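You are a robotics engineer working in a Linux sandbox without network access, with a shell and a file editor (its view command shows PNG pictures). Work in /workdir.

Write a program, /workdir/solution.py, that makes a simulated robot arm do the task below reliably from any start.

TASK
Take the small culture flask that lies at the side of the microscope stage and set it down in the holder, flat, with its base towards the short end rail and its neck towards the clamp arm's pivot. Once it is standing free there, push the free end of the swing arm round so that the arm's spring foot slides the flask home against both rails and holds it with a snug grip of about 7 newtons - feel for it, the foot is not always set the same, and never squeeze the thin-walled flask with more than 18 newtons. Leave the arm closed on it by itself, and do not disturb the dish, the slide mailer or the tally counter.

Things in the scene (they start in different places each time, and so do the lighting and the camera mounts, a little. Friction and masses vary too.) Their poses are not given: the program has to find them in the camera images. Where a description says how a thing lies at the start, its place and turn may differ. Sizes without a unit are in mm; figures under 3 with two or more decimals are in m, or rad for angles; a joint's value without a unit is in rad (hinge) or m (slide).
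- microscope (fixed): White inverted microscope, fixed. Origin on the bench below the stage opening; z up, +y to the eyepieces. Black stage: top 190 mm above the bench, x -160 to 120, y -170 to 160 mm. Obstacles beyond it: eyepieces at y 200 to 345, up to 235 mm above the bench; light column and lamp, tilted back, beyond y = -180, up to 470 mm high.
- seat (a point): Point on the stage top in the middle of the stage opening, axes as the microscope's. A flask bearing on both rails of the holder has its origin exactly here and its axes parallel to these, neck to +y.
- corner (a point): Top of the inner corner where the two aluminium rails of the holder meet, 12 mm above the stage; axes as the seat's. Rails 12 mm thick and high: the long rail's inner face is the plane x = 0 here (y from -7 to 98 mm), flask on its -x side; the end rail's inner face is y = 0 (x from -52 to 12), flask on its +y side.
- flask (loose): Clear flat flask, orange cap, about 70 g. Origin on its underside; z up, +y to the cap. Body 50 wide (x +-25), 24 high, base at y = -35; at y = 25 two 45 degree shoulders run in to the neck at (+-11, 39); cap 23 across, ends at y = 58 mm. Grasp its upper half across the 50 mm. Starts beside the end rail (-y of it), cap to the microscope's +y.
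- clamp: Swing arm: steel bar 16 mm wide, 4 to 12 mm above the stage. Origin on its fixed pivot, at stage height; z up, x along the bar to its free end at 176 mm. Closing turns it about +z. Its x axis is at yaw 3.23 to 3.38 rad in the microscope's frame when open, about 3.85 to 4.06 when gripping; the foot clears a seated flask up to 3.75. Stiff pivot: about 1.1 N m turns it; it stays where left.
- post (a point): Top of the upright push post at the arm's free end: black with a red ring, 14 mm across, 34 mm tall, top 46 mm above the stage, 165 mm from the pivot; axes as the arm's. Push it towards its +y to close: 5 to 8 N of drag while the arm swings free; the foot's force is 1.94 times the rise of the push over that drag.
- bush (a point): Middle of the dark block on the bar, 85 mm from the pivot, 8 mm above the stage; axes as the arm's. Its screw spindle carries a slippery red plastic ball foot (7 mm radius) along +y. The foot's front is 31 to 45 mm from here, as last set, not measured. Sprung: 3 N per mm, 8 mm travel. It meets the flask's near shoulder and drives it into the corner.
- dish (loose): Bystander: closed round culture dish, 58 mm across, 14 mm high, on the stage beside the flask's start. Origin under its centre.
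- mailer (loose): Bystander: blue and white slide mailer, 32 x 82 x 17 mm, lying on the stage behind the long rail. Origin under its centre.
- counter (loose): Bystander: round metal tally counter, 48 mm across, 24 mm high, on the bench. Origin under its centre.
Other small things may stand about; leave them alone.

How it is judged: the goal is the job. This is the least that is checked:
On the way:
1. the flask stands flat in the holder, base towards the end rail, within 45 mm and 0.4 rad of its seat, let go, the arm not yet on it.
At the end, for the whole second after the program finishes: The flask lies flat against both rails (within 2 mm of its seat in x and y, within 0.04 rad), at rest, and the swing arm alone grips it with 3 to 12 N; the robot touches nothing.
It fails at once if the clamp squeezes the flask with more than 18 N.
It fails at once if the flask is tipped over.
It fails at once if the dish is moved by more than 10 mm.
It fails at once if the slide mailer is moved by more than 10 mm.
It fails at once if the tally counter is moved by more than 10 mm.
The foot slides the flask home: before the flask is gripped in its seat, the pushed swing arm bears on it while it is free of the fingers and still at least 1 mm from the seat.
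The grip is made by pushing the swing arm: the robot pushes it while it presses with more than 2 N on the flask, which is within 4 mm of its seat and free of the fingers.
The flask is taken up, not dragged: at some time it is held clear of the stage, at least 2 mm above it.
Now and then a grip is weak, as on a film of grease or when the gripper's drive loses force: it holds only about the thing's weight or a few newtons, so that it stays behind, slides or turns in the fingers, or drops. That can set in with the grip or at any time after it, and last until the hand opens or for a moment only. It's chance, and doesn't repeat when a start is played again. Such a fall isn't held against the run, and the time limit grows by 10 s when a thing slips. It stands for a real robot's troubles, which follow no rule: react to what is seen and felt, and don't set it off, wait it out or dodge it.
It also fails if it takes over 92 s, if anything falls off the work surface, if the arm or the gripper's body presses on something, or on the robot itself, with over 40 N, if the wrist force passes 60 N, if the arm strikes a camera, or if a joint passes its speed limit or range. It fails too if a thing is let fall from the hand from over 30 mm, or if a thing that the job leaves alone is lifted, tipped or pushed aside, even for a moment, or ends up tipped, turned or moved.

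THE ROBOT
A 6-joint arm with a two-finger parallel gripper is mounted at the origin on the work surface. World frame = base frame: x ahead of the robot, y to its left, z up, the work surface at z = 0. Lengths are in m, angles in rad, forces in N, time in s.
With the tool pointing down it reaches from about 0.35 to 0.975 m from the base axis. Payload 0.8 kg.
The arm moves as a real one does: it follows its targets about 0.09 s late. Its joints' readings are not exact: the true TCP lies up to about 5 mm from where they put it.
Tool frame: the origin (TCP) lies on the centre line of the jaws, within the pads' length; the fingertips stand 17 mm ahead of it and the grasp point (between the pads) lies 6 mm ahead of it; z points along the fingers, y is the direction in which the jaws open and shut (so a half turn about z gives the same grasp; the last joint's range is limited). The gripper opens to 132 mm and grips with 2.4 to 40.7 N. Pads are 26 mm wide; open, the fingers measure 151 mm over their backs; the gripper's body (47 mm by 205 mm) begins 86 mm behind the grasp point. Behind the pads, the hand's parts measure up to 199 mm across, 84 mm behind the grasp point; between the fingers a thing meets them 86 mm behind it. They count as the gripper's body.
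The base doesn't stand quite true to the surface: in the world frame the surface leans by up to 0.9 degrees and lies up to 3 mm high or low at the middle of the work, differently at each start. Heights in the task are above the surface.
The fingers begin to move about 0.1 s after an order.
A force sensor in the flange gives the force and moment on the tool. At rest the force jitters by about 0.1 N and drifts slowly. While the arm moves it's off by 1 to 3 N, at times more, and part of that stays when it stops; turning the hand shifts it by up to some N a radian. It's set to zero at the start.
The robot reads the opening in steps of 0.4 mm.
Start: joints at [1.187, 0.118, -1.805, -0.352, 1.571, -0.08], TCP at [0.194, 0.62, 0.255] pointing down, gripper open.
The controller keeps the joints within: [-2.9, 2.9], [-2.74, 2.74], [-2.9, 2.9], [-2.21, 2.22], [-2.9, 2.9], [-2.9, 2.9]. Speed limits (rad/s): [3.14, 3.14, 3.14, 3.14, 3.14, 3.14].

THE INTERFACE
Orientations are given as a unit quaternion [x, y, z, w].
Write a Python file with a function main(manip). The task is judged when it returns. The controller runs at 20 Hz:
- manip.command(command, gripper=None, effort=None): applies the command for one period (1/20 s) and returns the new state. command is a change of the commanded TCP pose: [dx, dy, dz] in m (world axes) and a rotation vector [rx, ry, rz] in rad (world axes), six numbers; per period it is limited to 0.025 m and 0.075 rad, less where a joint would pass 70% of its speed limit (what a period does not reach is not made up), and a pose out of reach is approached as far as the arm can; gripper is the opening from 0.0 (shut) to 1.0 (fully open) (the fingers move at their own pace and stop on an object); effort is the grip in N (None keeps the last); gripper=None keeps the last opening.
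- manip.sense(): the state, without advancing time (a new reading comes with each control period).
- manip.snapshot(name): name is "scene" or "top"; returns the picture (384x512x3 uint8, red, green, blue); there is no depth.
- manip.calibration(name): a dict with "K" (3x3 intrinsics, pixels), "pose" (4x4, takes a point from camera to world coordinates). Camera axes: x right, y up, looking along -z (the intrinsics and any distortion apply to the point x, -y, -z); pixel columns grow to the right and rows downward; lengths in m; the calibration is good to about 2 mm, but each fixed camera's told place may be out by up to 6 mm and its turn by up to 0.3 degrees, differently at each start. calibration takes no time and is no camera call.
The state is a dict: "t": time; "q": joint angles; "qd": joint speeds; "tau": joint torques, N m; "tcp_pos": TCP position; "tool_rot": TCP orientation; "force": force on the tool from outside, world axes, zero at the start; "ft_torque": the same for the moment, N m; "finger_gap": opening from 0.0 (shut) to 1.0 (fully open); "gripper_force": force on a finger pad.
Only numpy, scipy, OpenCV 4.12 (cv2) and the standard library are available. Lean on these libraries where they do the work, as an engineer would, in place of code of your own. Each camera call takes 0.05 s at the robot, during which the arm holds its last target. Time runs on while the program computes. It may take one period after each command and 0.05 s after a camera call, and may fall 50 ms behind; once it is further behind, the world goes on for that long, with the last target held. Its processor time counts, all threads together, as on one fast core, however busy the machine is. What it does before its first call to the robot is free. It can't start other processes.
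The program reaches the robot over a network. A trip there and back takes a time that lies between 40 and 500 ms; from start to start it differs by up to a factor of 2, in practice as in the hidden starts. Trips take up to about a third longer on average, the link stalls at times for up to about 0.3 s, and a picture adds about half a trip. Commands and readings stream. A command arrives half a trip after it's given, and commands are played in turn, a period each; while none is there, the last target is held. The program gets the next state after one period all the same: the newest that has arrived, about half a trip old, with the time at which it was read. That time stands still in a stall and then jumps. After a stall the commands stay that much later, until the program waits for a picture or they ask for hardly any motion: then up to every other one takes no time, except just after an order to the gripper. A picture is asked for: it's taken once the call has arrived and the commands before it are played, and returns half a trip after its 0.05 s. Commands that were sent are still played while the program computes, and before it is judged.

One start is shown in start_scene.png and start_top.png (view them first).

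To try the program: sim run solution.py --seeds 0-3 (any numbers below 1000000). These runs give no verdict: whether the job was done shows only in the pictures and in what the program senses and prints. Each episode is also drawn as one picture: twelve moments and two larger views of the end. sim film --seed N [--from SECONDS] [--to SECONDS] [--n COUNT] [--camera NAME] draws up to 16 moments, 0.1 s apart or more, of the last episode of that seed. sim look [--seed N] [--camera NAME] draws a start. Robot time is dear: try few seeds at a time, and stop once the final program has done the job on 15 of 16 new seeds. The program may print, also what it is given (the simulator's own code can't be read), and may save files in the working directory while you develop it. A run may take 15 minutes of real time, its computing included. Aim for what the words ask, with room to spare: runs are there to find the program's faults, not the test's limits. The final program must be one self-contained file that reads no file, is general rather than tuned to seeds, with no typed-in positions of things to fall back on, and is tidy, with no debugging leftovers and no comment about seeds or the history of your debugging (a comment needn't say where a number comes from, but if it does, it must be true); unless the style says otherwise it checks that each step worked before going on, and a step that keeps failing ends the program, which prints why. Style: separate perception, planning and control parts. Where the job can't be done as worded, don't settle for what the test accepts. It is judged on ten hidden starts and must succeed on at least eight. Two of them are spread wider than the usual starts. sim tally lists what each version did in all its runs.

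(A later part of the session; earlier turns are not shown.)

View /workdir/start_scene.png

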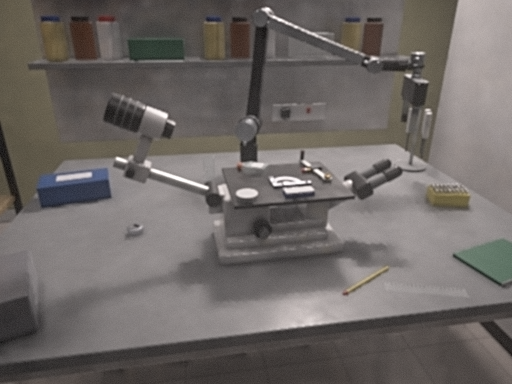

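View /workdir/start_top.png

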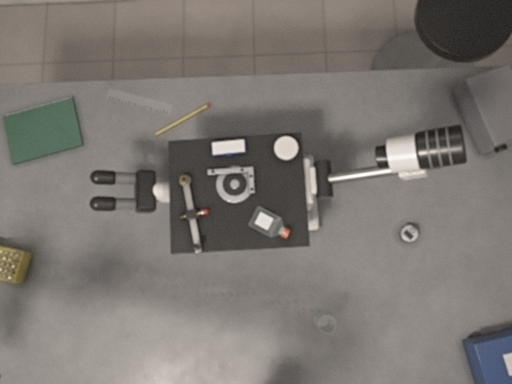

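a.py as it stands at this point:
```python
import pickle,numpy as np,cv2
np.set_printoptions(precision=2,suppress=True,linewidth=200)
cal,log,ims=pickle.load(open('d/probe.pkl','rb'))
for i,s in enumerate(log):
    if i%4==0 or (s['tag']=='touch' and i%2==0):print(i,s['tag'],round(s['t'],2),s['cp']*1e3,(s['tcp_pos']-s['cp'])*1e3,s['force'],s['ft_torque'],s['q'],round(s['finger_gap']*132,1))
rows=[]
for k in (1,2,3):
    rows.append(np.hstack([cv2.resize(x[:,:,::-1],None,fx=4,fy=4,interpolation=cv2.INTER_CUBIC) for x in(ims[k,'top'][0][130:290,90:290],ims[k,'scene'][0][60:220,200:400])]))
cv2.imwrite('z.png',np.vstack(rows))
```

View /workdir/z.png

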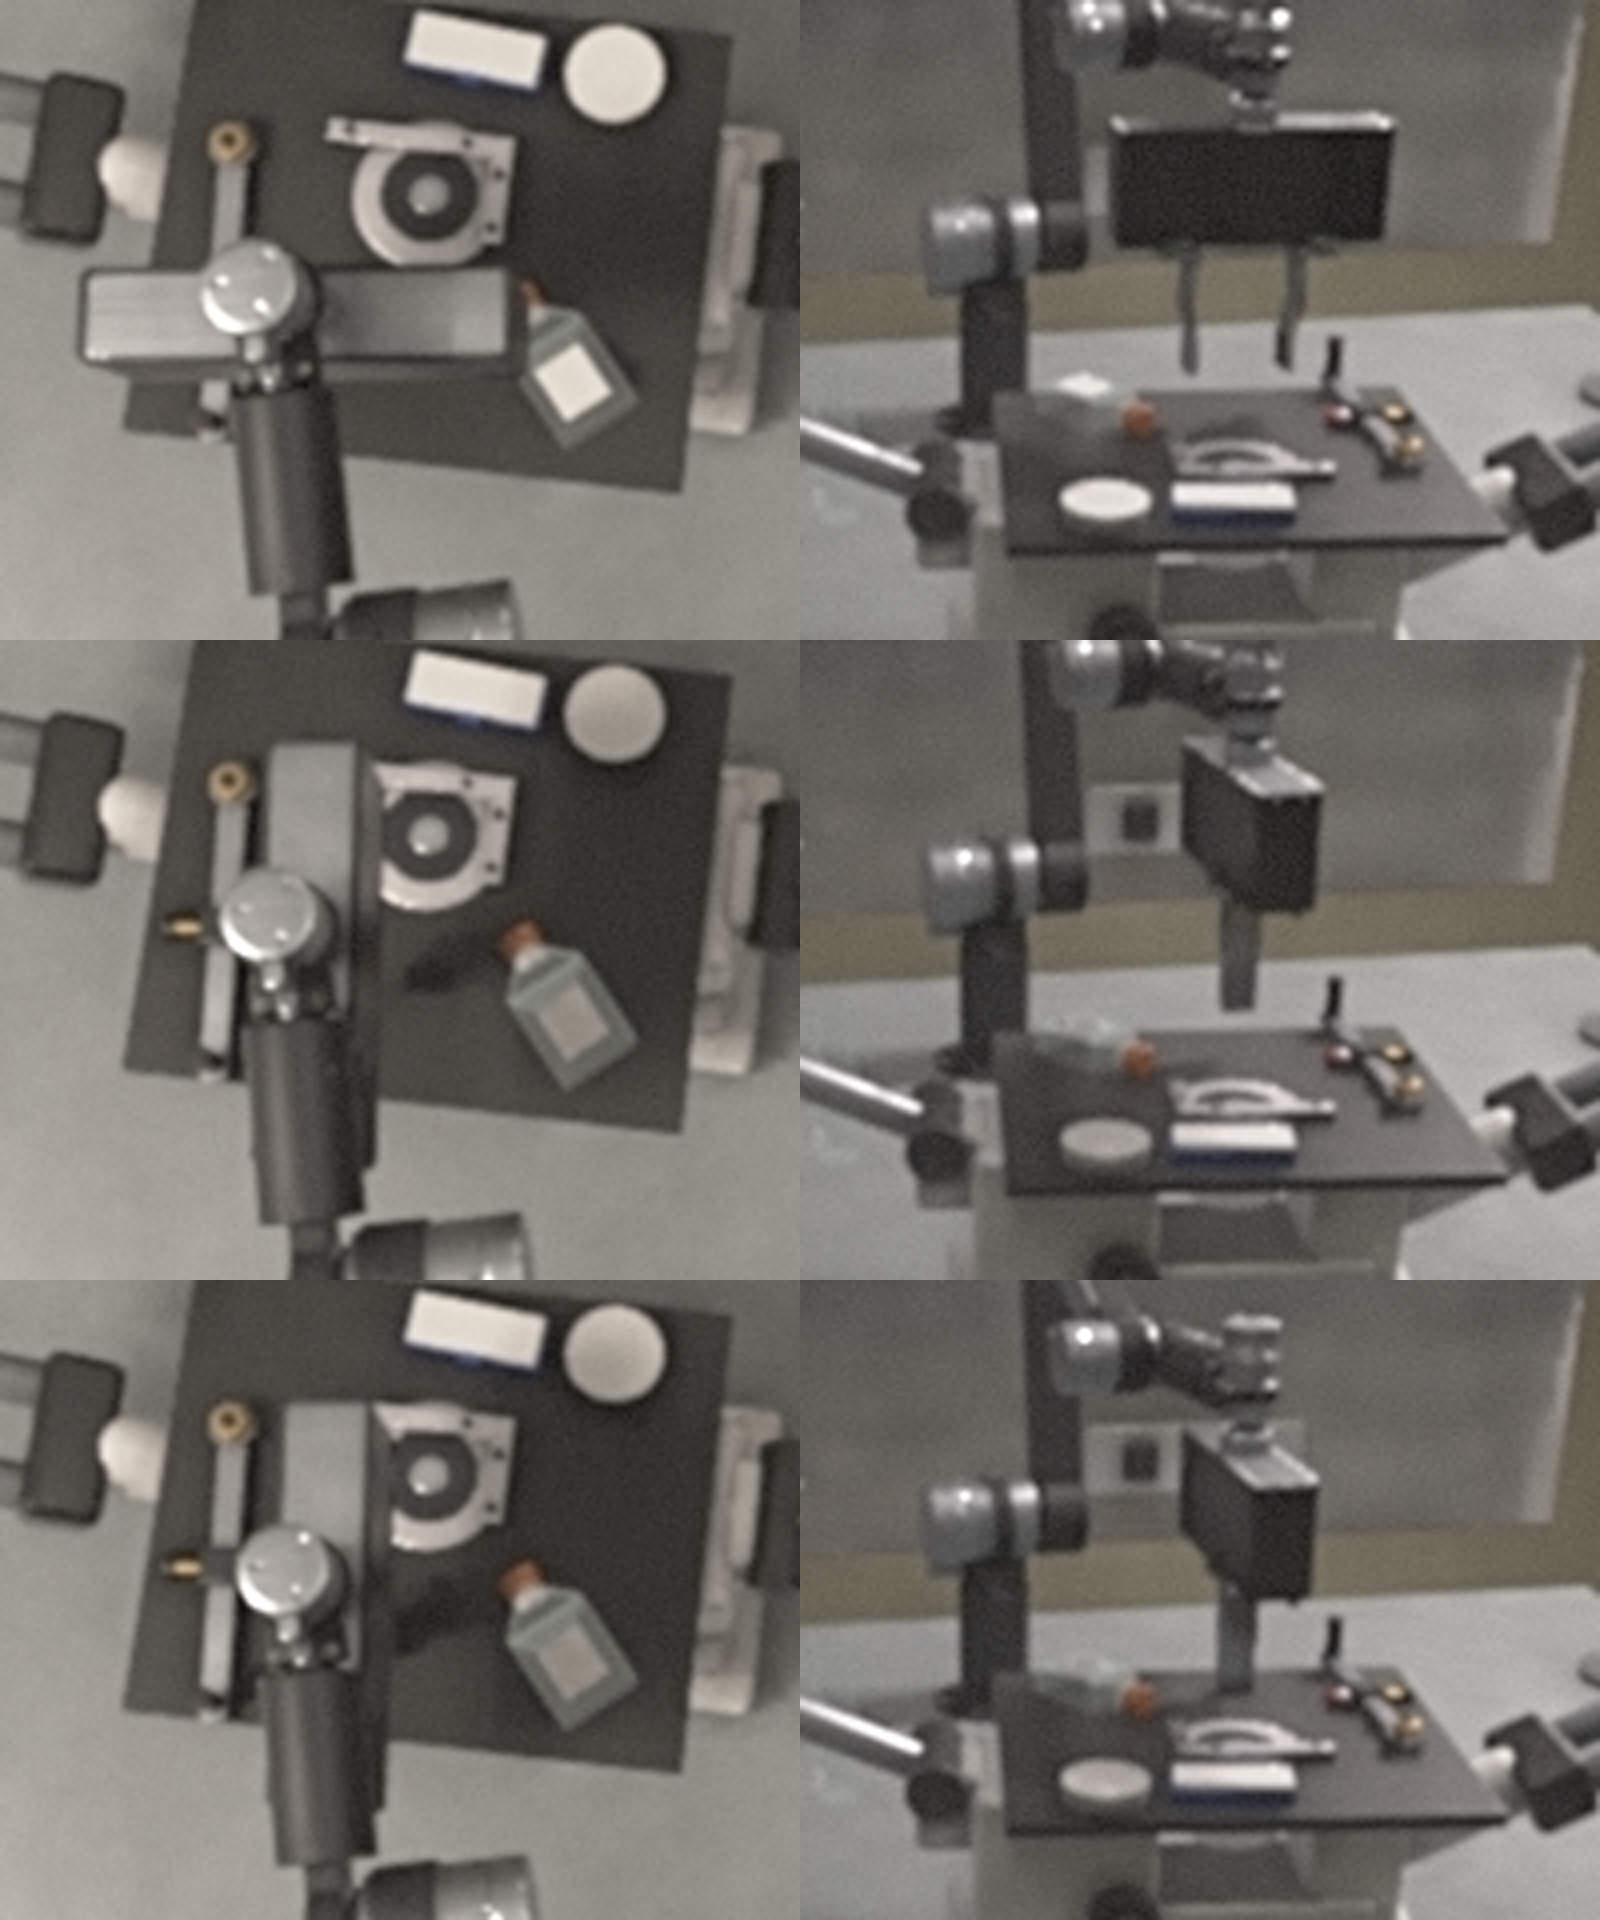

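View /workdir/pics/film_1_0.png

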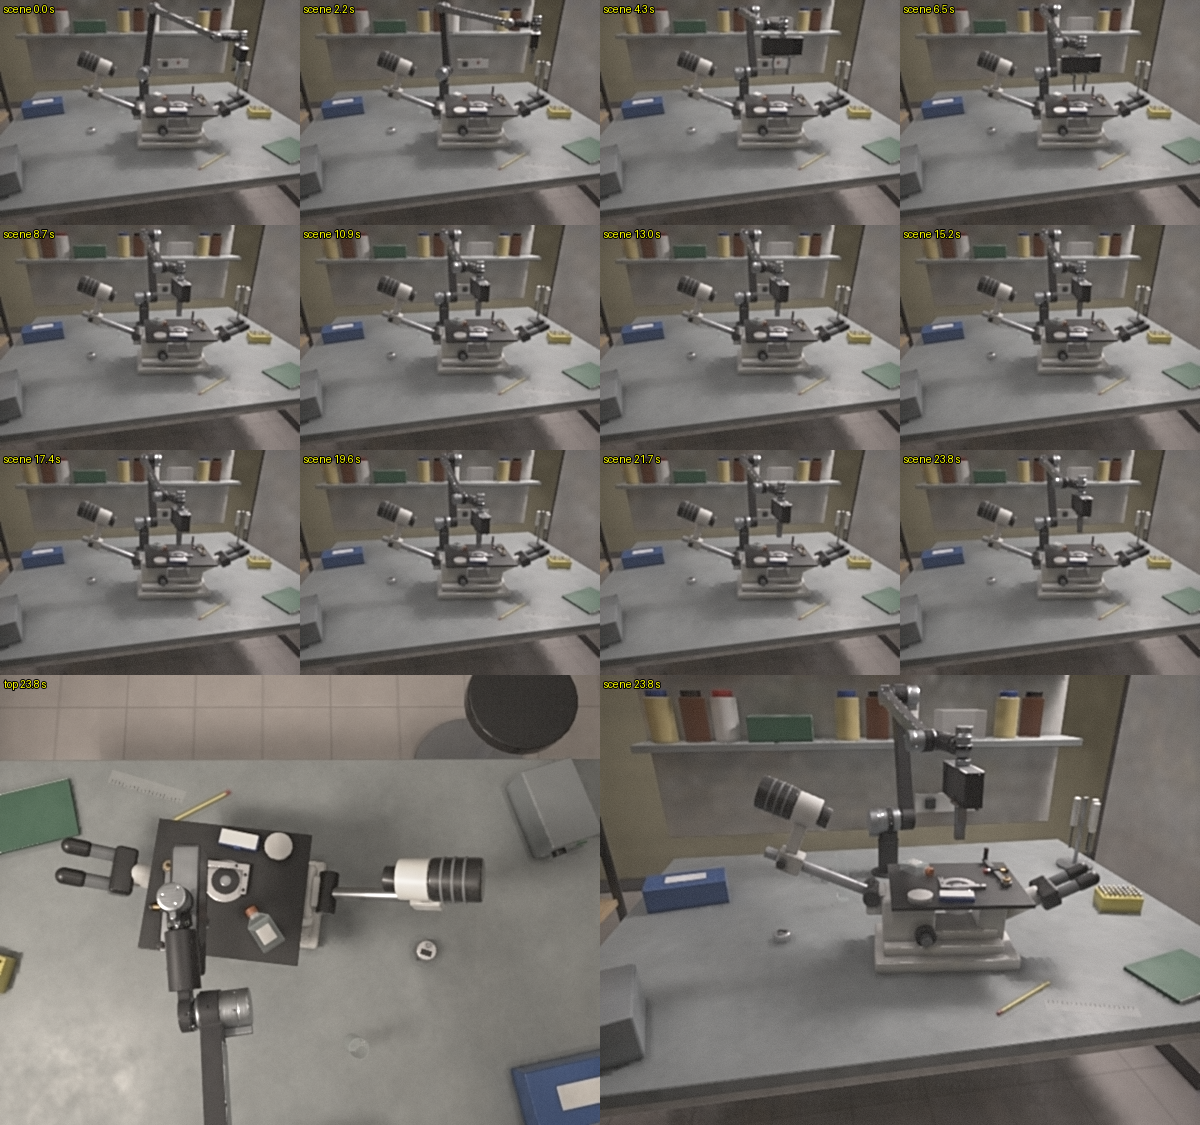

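```bash
cd /workdir; cat > per.py <<'E'
import cv2
import numpy as np
from scipy import ndimage
from scipy.optimize import least_squares
from scipy.spatial.transform import Rotation

STAGE_TOP = 190.0
STAGE = (-160.0, 120.0, -170.0, 160.0)
LONG_RAIL = (25.0, 37.0, -42.0, 63.0)
END_RAIL = (-27.0, 37.0, -47.0, -35.0)
RAIL_TOP = 12.0
RING_RADII=(11.,29.,47.)

class Frame:
    """A level coordinate frame: an origin and a yaw within its parent frame."""

    def __init__(self, x=0.0, y=0.0, yaw=0.0, z=0.0):
        self.origin = np.array([x, y, z], float)
        self.yaw = float(yaw)
        c, s = np.cos(yaw), np.sin(yaw)
        self.axes = np.array([[c, -s, 0.0], [s, c, 0.0], [0.0, 0.0, 1.0]])

    def __call__(self, points):
        return np.asarray(points, float) @ self.axes.T + self.origin

    def local(self, points):
        return (np.asarray(points, float) - self.origin) @ self.axes

def grid(box, z, step):
    x, y = np.meshgrid(np.arange(box[0], box[1] + step / 2, step),
                       np.arange(box[2], box[3] + step / 2, step))
    return np.stack([x, y, np.full_like(x, z)], axis=-1)

def inside(points, box, margin=0.0):
    x, y = points[..., 0], points[..., 1]
    return ((x > box[0] - margin) & (x < box[1] + margin)
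            & (y > box[2] - margin) & (y < box[3] + margin))

class View:
    def __init__(self, picture, calibration):
        self.K = np.array(calibration["K"], float)
        pose = np.array(calibration["pose"], float)
        self.axes, self.centre = pose[:3, :3] * [1, -1, -1], 1000 * pose[:3, 3]
        self.rgb = np.asarray(picture, np.float32)
        self.grey = self.rgb.mean(axis=2)
        self.red = self.rgb[..., 0] - self.rgb[..., 1]
    def sample(self, channel, points):
        p = (points - self.centre) @ self.axes @ self.K.T
        uv = (p[..., :2] / p[..., 2:]).astype(np.float32)
        return cv2.remap(channel, uv, None, cv2.INTER_CUBIC, borderMode=cv2.BORDER_REPLICATE)

def line(a,b,z,step=3.):
    """Edge samples from a to b, with the bright side on the left."""
    a,b=np.array([*a,z],float),np.array([*b,z],float)
    L=np.linalg.norm(b-a);d=(b-a)/L
    p=np.linspace(a,b,int(L/step)+1)
    return np.hstack([p,np.tile([-d[1],d[0],0],(len(p),1))])
def box_edges(box,z,bright,trim=4.,step=3.):
    x0,x1,y0,y1=box;t=trim
    e=np.vstack([line((x0+t,y0),(x1-t,y0),z,step),line((x1,y0+t),(x1,y1-t),z,step),line((x1-t,y1),(x0+t,y1),z,step),line((x0,y1-t),(x0,y0+t),z,step)])
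    if not bright:e[:,3:]*=-1
    return e
def fit_edges(view,edges,place,params,reaches):
    pts,nor=edges[:,:3],edges[:,3:]
    for reach in reaches:
        p=place(params,pts);n=place(params,pts+nor)-p
        off=np.arange(-reach-3,reach+3.01,.25)
        prof=view.sample(view.grey,p[:,None]+off[None,:,None]*n[:,None])
        g=ndimage.gaussian_filter1d(prof,4,axis=1,order=1)[:,12:-12]*4
        seen=p+off[12:-12][g.argmax(1)][:,None]*n
        ray=seen-view.centre
        def res(q):
            m=place(q,pts)
            hit=view.centre+ray*((m[:,2]-view.centre[2])/ray[:,2])[:,None]
            return ((m-hit)*n).sum(1)
        r=least_squares(res,params,loss='cauchy',f_scale=.7,x_scale='jac',max_nfev=20)
        params=r.x
    return params,np.mean((abs(r.fun)<1.5)&(g.max(1)>1))

def find_stage(view):
    step=5.
    world=grid((150,1050,-550,550),STAGE_TOP,step)
    img=view.sample(np.log(cv2.GaussianBlur(view.grey,(0,0),1)+10),world)
    patch=grid((-240,240,-240,240),0,step);best=(-1,)
    for yaw in np.arange(-.9,.91,.06):
        p=Frame(yaw=yaw).local(patch);r=np.hypot(p[...,0],p[...,1])
        st=inside(p,STAGE);bright=inside(p,LONG_RAIL)|inside(p,END_RAIL)|(r<RING_RADII[0])|((r>RING_RADII[1])&(r<RING_RADII[2]))
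        t=np.zeros(r.shape,np.float32)
        for a,b in ((bright,(r<65)&~bright),(inside(p,STAGE,15)&~st,st&~inside(p,STAGE,-15))):
            t+=a/a.sum()-b/b.sum()
        _,s,_,(c,rr)=cv2.minMaxLoc(cv2.filter2D(img,-1,t))
        if s>best[0]:best=(s,*world[rr,c,:2],yaw)
    q,ok=fit_edges(view,box_edges(STAGE,0,False,8,5),lambda q,p:Frame(*q)(p),[*best[1:],STAGE_TOP],(10,4,3))
    return Frame(*q),best[0],ok
E
cat > a.py <<'E'
from per import *
import pickle,time
cal=pickle.load(open('d/probe.pkl','rb'))[0]['top']
acc=[]
for s in range(24):
    v=View(cv2.imread(f'd/top_{s}.png')[:,:,::-1],cal);t=time.time()
    F,sc,ok=find_stage(v);print(s,F.origin.round(1),round(F.yaw,3),round(sc,2),round(ok,2),round(time.time()-t,2))
    acc.append(v.sample(v.rgb,F(grid((-180,140,-190,180),0,.25))))
m=np.mean(acc,0)[:,:,::-1].clip(0,255).astype(np.uint8).copy()
for x in range(-180,141,20):
    for y in range(-180,181,20): cv2.circle(m,((x+180)*4,(y+190)*4),2,(0,255,0),-1)
cv2.imwrite('z.png',m[::-1])
E
python3 a.py
```

View /workdir/z.png

```text
0 [599.7  89.6 190.2] -0.121 1.11 0.92 0.17
1 [672.1  76.6 163. ] 0.12 0.87 0.84 0.17
2 [646.6 -52.5 163.5] -0.122 0.9 0.84 0.16
3 [677.1 -15.3 174.3] -0.01 1.07 0.81 0.16
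4 [640.2 -15.  154. ] -0.123 0.9 0.86 0.19
5 [570.7   4.  176.2] -0.048 1.0 0.93 0.16
6 [ 623.1 -114.9  179. ] -0.048 0.89 0.83 0.16
7 [632.9  27.5 178.5] -0.099 1.07 0.87 0.16
8 [642.7  66.  186.3] 0.033 1.09 0.89 0.18
9 [663.3 -37.4 159.2] 0.083 0.9 0.95 0.16
10 [620.  -91.4 168. ] -0.123 0.88 0.8 0.16
11 [ 563.8 -134.2  156.3] -0.111 0.93 0.86 0.17
12 [587.3   2.8 176.5] -0.095 1.02 0.84 0.16
13 [655.8  99.  178. ] -0.055 0.87 0.8 0.21
14 [571.6  96.8 185.7] 0.058 0.91 0.78 0.16
15 [586.  100.  171.1] -0.132 0.77 0.7 0.17
16 [585.2  37.8 158. ] -0.023 0.97 0.96 0.17
17 [609.1  13.5 186.1] -0.057 0.91 0.89 0.17
18 [668.4  25.1 164.7] -0.13 0.86 0.78 0.18
19 [619.2  62.  171.9] -0.113 0.88 0.82 0.16
20 [694.4 -31.6 178.6] -0.003 0.9 0.7 0.17
21 [670.7 -71.7 187.8] -0.093 0.77 0.77 0.16
22 [591.9  20.3 191.1] 0.04 1.03 0.86 0.17
23 [535.7  94.5 168.1] -0.121 1.0 0.8 0.19
```

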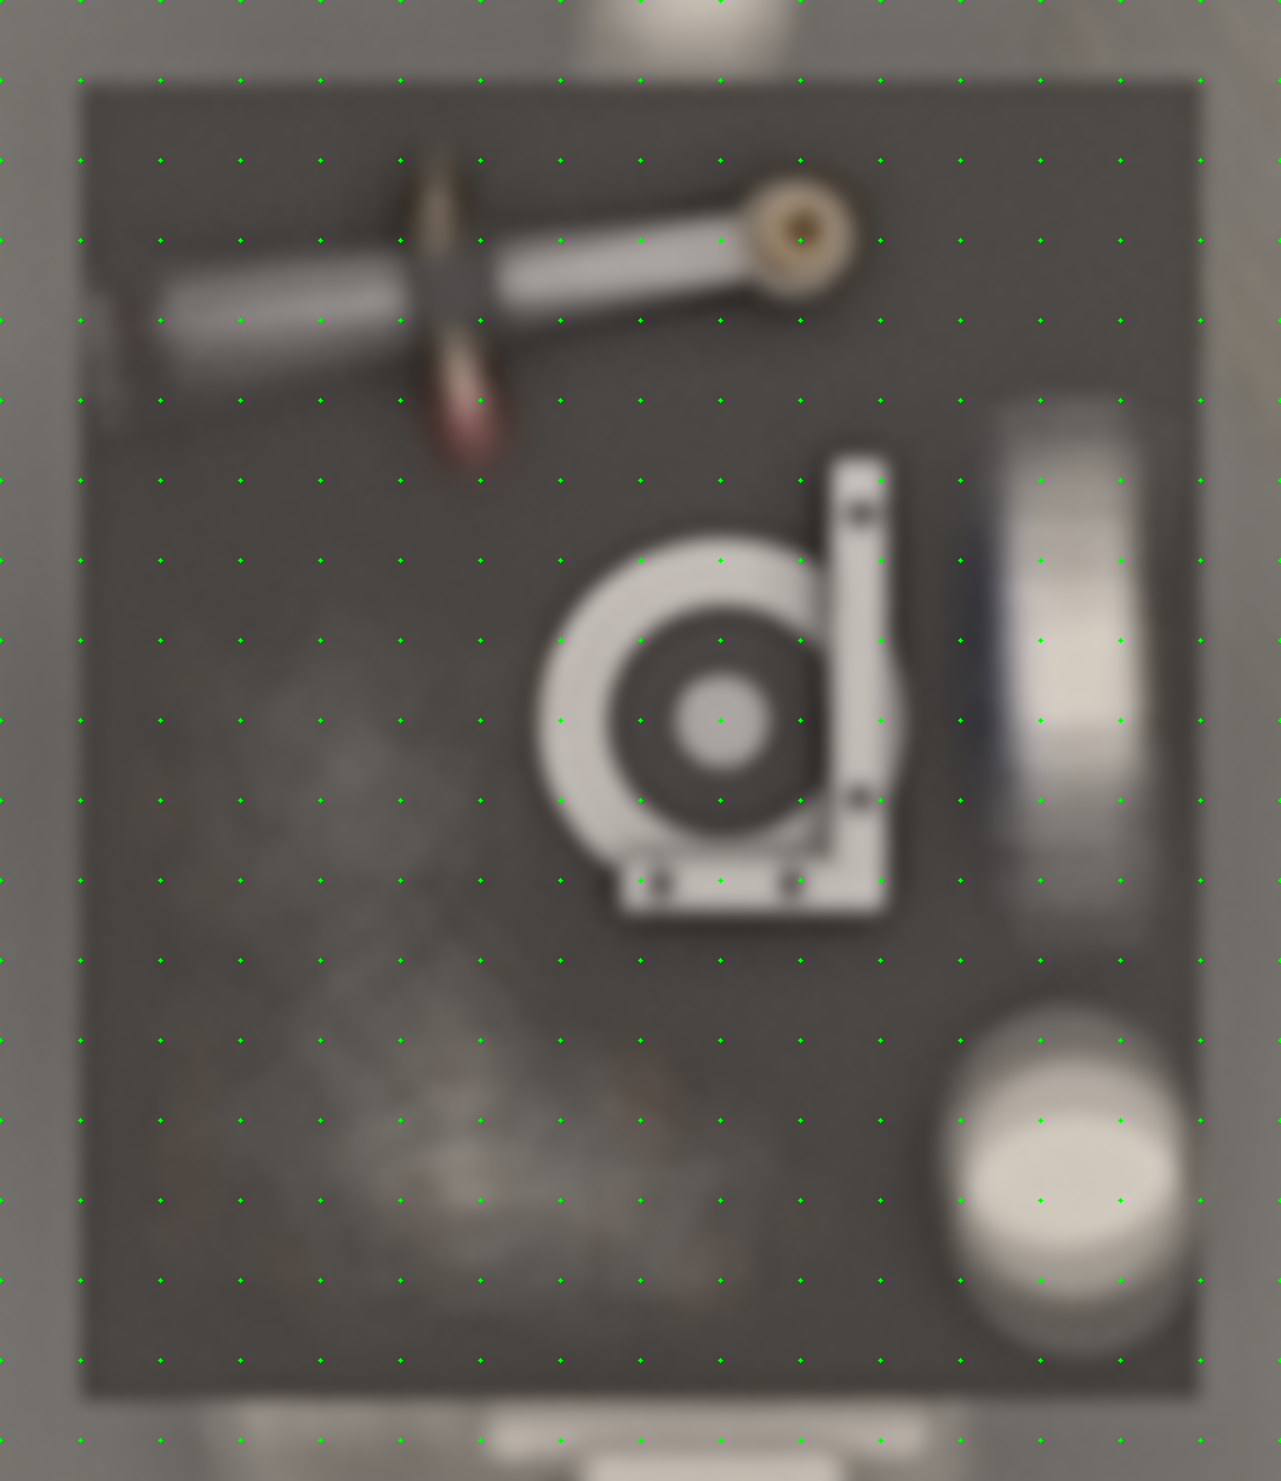

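```bash
cd /workdir; python3 - <<'E'
s=open('per.py').read()
s=s[:s.index('def find_stage')].replace('(11.,29.,47.)','(12.,29.,45.5)')
s+='''
def match(layers, points, pattern, size, yaws):
    step = points[0, 1, 0] - points[0, 0, 0]
    patch = grid((-size, size, -size, size), 0, step)
    best = (-np.inf, None)
    for yaw in yaws:
        score = sum(cv2.filter2D(layer, -1, kernel.astype(np.float32))
                    for layer, kernel in zip(layers, pattern(Frame(yaw=yaw).local(patch))))
        _, top, _, (col, row) = cv2.minMaxLoc(score)
        if top > best[0]:
            best = (top, [*points[row, col, :2], yaw])
    return best
def contrast(a,b): return a/a.sum()-b/b.sum()
def stage_pattern(p):
    r=np.hypot(p[...,0],p[...,1])
    st=inside(p,STAGE);bright=inside(p,LONG_RAIL)|inside(p,END_RAIL)|(r<RING_RADII[0])|((r>RING_RADII[1])&(r<RING_RADII[2]))
    return [contrast(bright,(r<65)&~bright)+contrast(inside(p,STAGE,15)&~st,st&~inside(p,STAGE,-15))]
def find_stage(view):
    world=grid((150,1050,-550,550),STAGE_TOP,5.)
    sc,q=match([view.sample(np.log(view.grey+10),world)],world,stage_pattern,240,np.arange(-.9,.91,.06))
    q,ok=fit_edges(view,box_edges(STAGE,0,False,8,5),lambda q,p:Frame(*q)(p),[*q,STAGE_TOP],(10,4,3))
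    return Frame(*q),sc,ok
LABEL=(-15,15,-23,9)
CAP=(-11,11,45,58)
def flask_pattern(p):
    l=inside(p,LABEL,-1);c=inside(p,CAP)
    return [contrast(l,inside(p,LABEL,8)&~inside(p,LABEL,2)),contrast(c,inside(p,CAP,10)&~inside(p,CAP,4))/50]
def find_flask(view,F):
    g=grid(STAGE,24,2.)
    return match([view.sample(np.log(view.grey+10),F(g)),view.sample(view.red,F(g-[0,0,6]))],g,flask_pattern,72,np.arange(-np.pi,np.pi,np.pi/36))
'''
open('per.py','w').write(s)
E
cat > a.py <<'E'
from per import *
import pickle,time
cal=pickle.load(open('d/probe.pkl','rb'))[0]['top']
acc=[];cl=[]
bar=np.vstack([e for a,b in((20,70),(100,150)) for e in (line((a,-8),(b,-8),12),line((b,8),(a,8),12))])
a=np.linspace(.9,2*np.pi-.9,24);hub=np.c_[14*np.cos(a),14*np.sin(a),a*0+14,-np.cos(a),-np.sin(a),a*0]
for s in range(24):
    v=View(cv2.imread(f'd/top_{s}.png')[:,:,::-1],cal)
    F,sc,ok=find_stage(v);t=time.time();sc,q0=find_flask(v,F)
    q,ok=fit_edges(v,box_edges(LABEL,24,True,4,2),lambda q,p:F(Frame(*q)(p)),q0,(4,3))
    c,ok2=fit_edges(v,np.vstack([bar,hub]),lambda q,p:F(Frame(*q)(p)),[16,120,3.3],(12,6,3))
    print(s,round(sc,2),np.round(q0,2),q.round(2),ok,round(time.time()-t,2),c.round(2),ok2)
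    acc.append(v.sample(v.rgb,F(Frame(*q)(grid((-40,40,-50,70),24,.125)))))
    cl.append(v.sample(v.rgb,F(Frame(*c)(grid((60,190,-20,55),8,1/3)))))
m=np.mean(acc,0)[:,:,::-1].clip(0,255).astype(np.uint8).copy()
for x in range(-40,41,5):
    for y in range(-50,71,5): cv2.circle(m,((x+40)*8,(y+50)*8),2 if x*y else 3,(0,255,0) if x*y else (0,0,255),-1)
cv2.imwrite('z.png',m[::-1])
cv2.imwrite('z2.png',np.vstack([np.hstack(cl[i:i+4]) for i in range(0,24,4)])[:,:,::-1].clip(0,255).astype(np.uint8))
E
python3 a.py
```

View /workdir/z.png

View /workdir/z2.png

```text
0 1.43 [-100.    -96.     -0.87] [-100.05  -97.54   -0.89] 0.76 0.46 [ 14.49 118.6    3.23] 0.9347826086956522
1 1.49 [-78.  -96.   -1.4] [-79.05 -96.61  -1.42] 0.76 0.38 [ 15.62 118.51   3.34] 0.9782608695652174
2 1.42 [ -32.   -124.      1.48] [ -31.1  -125.47    1.45] 0.76 0.37 [ 16.17 117.88   3.28] 0.5978260869565217
3 1.38 [ -70.   -104.      2.44] [ -70.51 -103.06    2.46] 0.76 0.43 [ 14.86 118.37   3.23] 1.0
4 1.55 [-90.   -22.     1.57] [-88.93 -23.34   1.54] 0.76 0.43 [ 14.45 118.21   3.33] 1.0
5 1.52 [-94.   -20.     0.87] [-93.64 -19.94   0.92] 0.76 0.4 [ 13.85 117.76   3.31] 0.9456521739130435
6 1.34 [ -34.   -108.     -1.83] [ -34.96 -107.52   -1.84] 0.76 0.41 [ 13.84 117.8    3.32] 1.0
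7 1.38 [ -32.   -112.      0.96] [ -31.17 -111.84    0.96] 0.76 0.39 [ 16.4  118.6    3.26] 1.0
8 1.42 [ -64.   -130.      1.57] [ -62.88 -131.62    1.52] 0.76 0.41 [ 14.36 118.27   9.7 ] 0.7282608695652174
9 1.47 [-102.      0.      2.53] [-101.8    -1.64    2.57] 0.76 0.41 [ 15.13 118.88   3.27] 0.967391304347826
10 1.41 [-102.    -38.      2.44] [-100.83  -37.73    2.51] 0.74 0.4 [ 12.59 116.86   3.27] 0.9782608695652174
11 1.58 [-96.   -78.     2.27] [-94.54 -78.14   2.26] 0.76 0.43 [ 13.46 117.91   3.37] 0.9891304347826086
12 1.41 [ -70.   -122.     -1.22] [ -69.01 -121.22   -1.22] 0.76 0.38 [ 15.06 116.58   3.33] 0.9347826086956522
13 1.2 [-100.     -8.     -1.22] [-99.21  -7.03  -1.28] 0.76 0.34 [ 14.38 118.08   3.26] 1.0
14 1.43 [ -22.   -128.      1.75] [ -20.66 -128.55    1.75] 0.76 0.34 [ 14.17 116.95   3.3 ] 1.0
15 1.39 [-82.   -72.    -2.71] [-81.9  -71.72  -2.7 ] 0.76 0.39 [ 15.78 116.5    3.27] 0.9782608695652174
16 1.45 [ -52.   -124.     -1.83] [ -50.98 -123.8    -1.81] 0.64 0.41 [ 14.21 117.85   3.36] 1.0
17 1.33 [ -88.   -114.      1.92] [ -87.92 -114.23    1.93] 0.76 0.39 [ 12.46 117.79   3.25] 0.8695652173913043
18 1.51 [-66.   -86.    -2.44] [-65.01 -87.08  -2.43] 0.76 0.37 [ 12.61 118.42   3.25] 1.0
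19 1.37 [ -48.   -118.     -1.31] [ -49.09 -117.96   -1.31] 0.76 0.35 [ 14.9  117.15   3.24] 0.9891304347826086
20 1.41 [ -54.   -110.     -2.18] [ -53.55 -111.16   -2.14] 0.76 0.42 [ 15.56 116.31   3.3 ] 1.0
21 1.27 [-102.    -54.     -2.36] [-102.53  -54.13   -2.35] 0.76 0.4 [ 15.87 116.31   3.3 ] 1.0
22 1.46 [ -84.  -104.     1.4] [ -85.31 -104.05    1.43] 0.74 0.4 [ 16.2  118.95   3.28] 1.0
23 1.45 [ -68.   -110.     -1.31] [ -67.99 -109.71   -1.26] 0.76 0.39 [ 15.36 117.25   3.23] 0.9782608695652174
```

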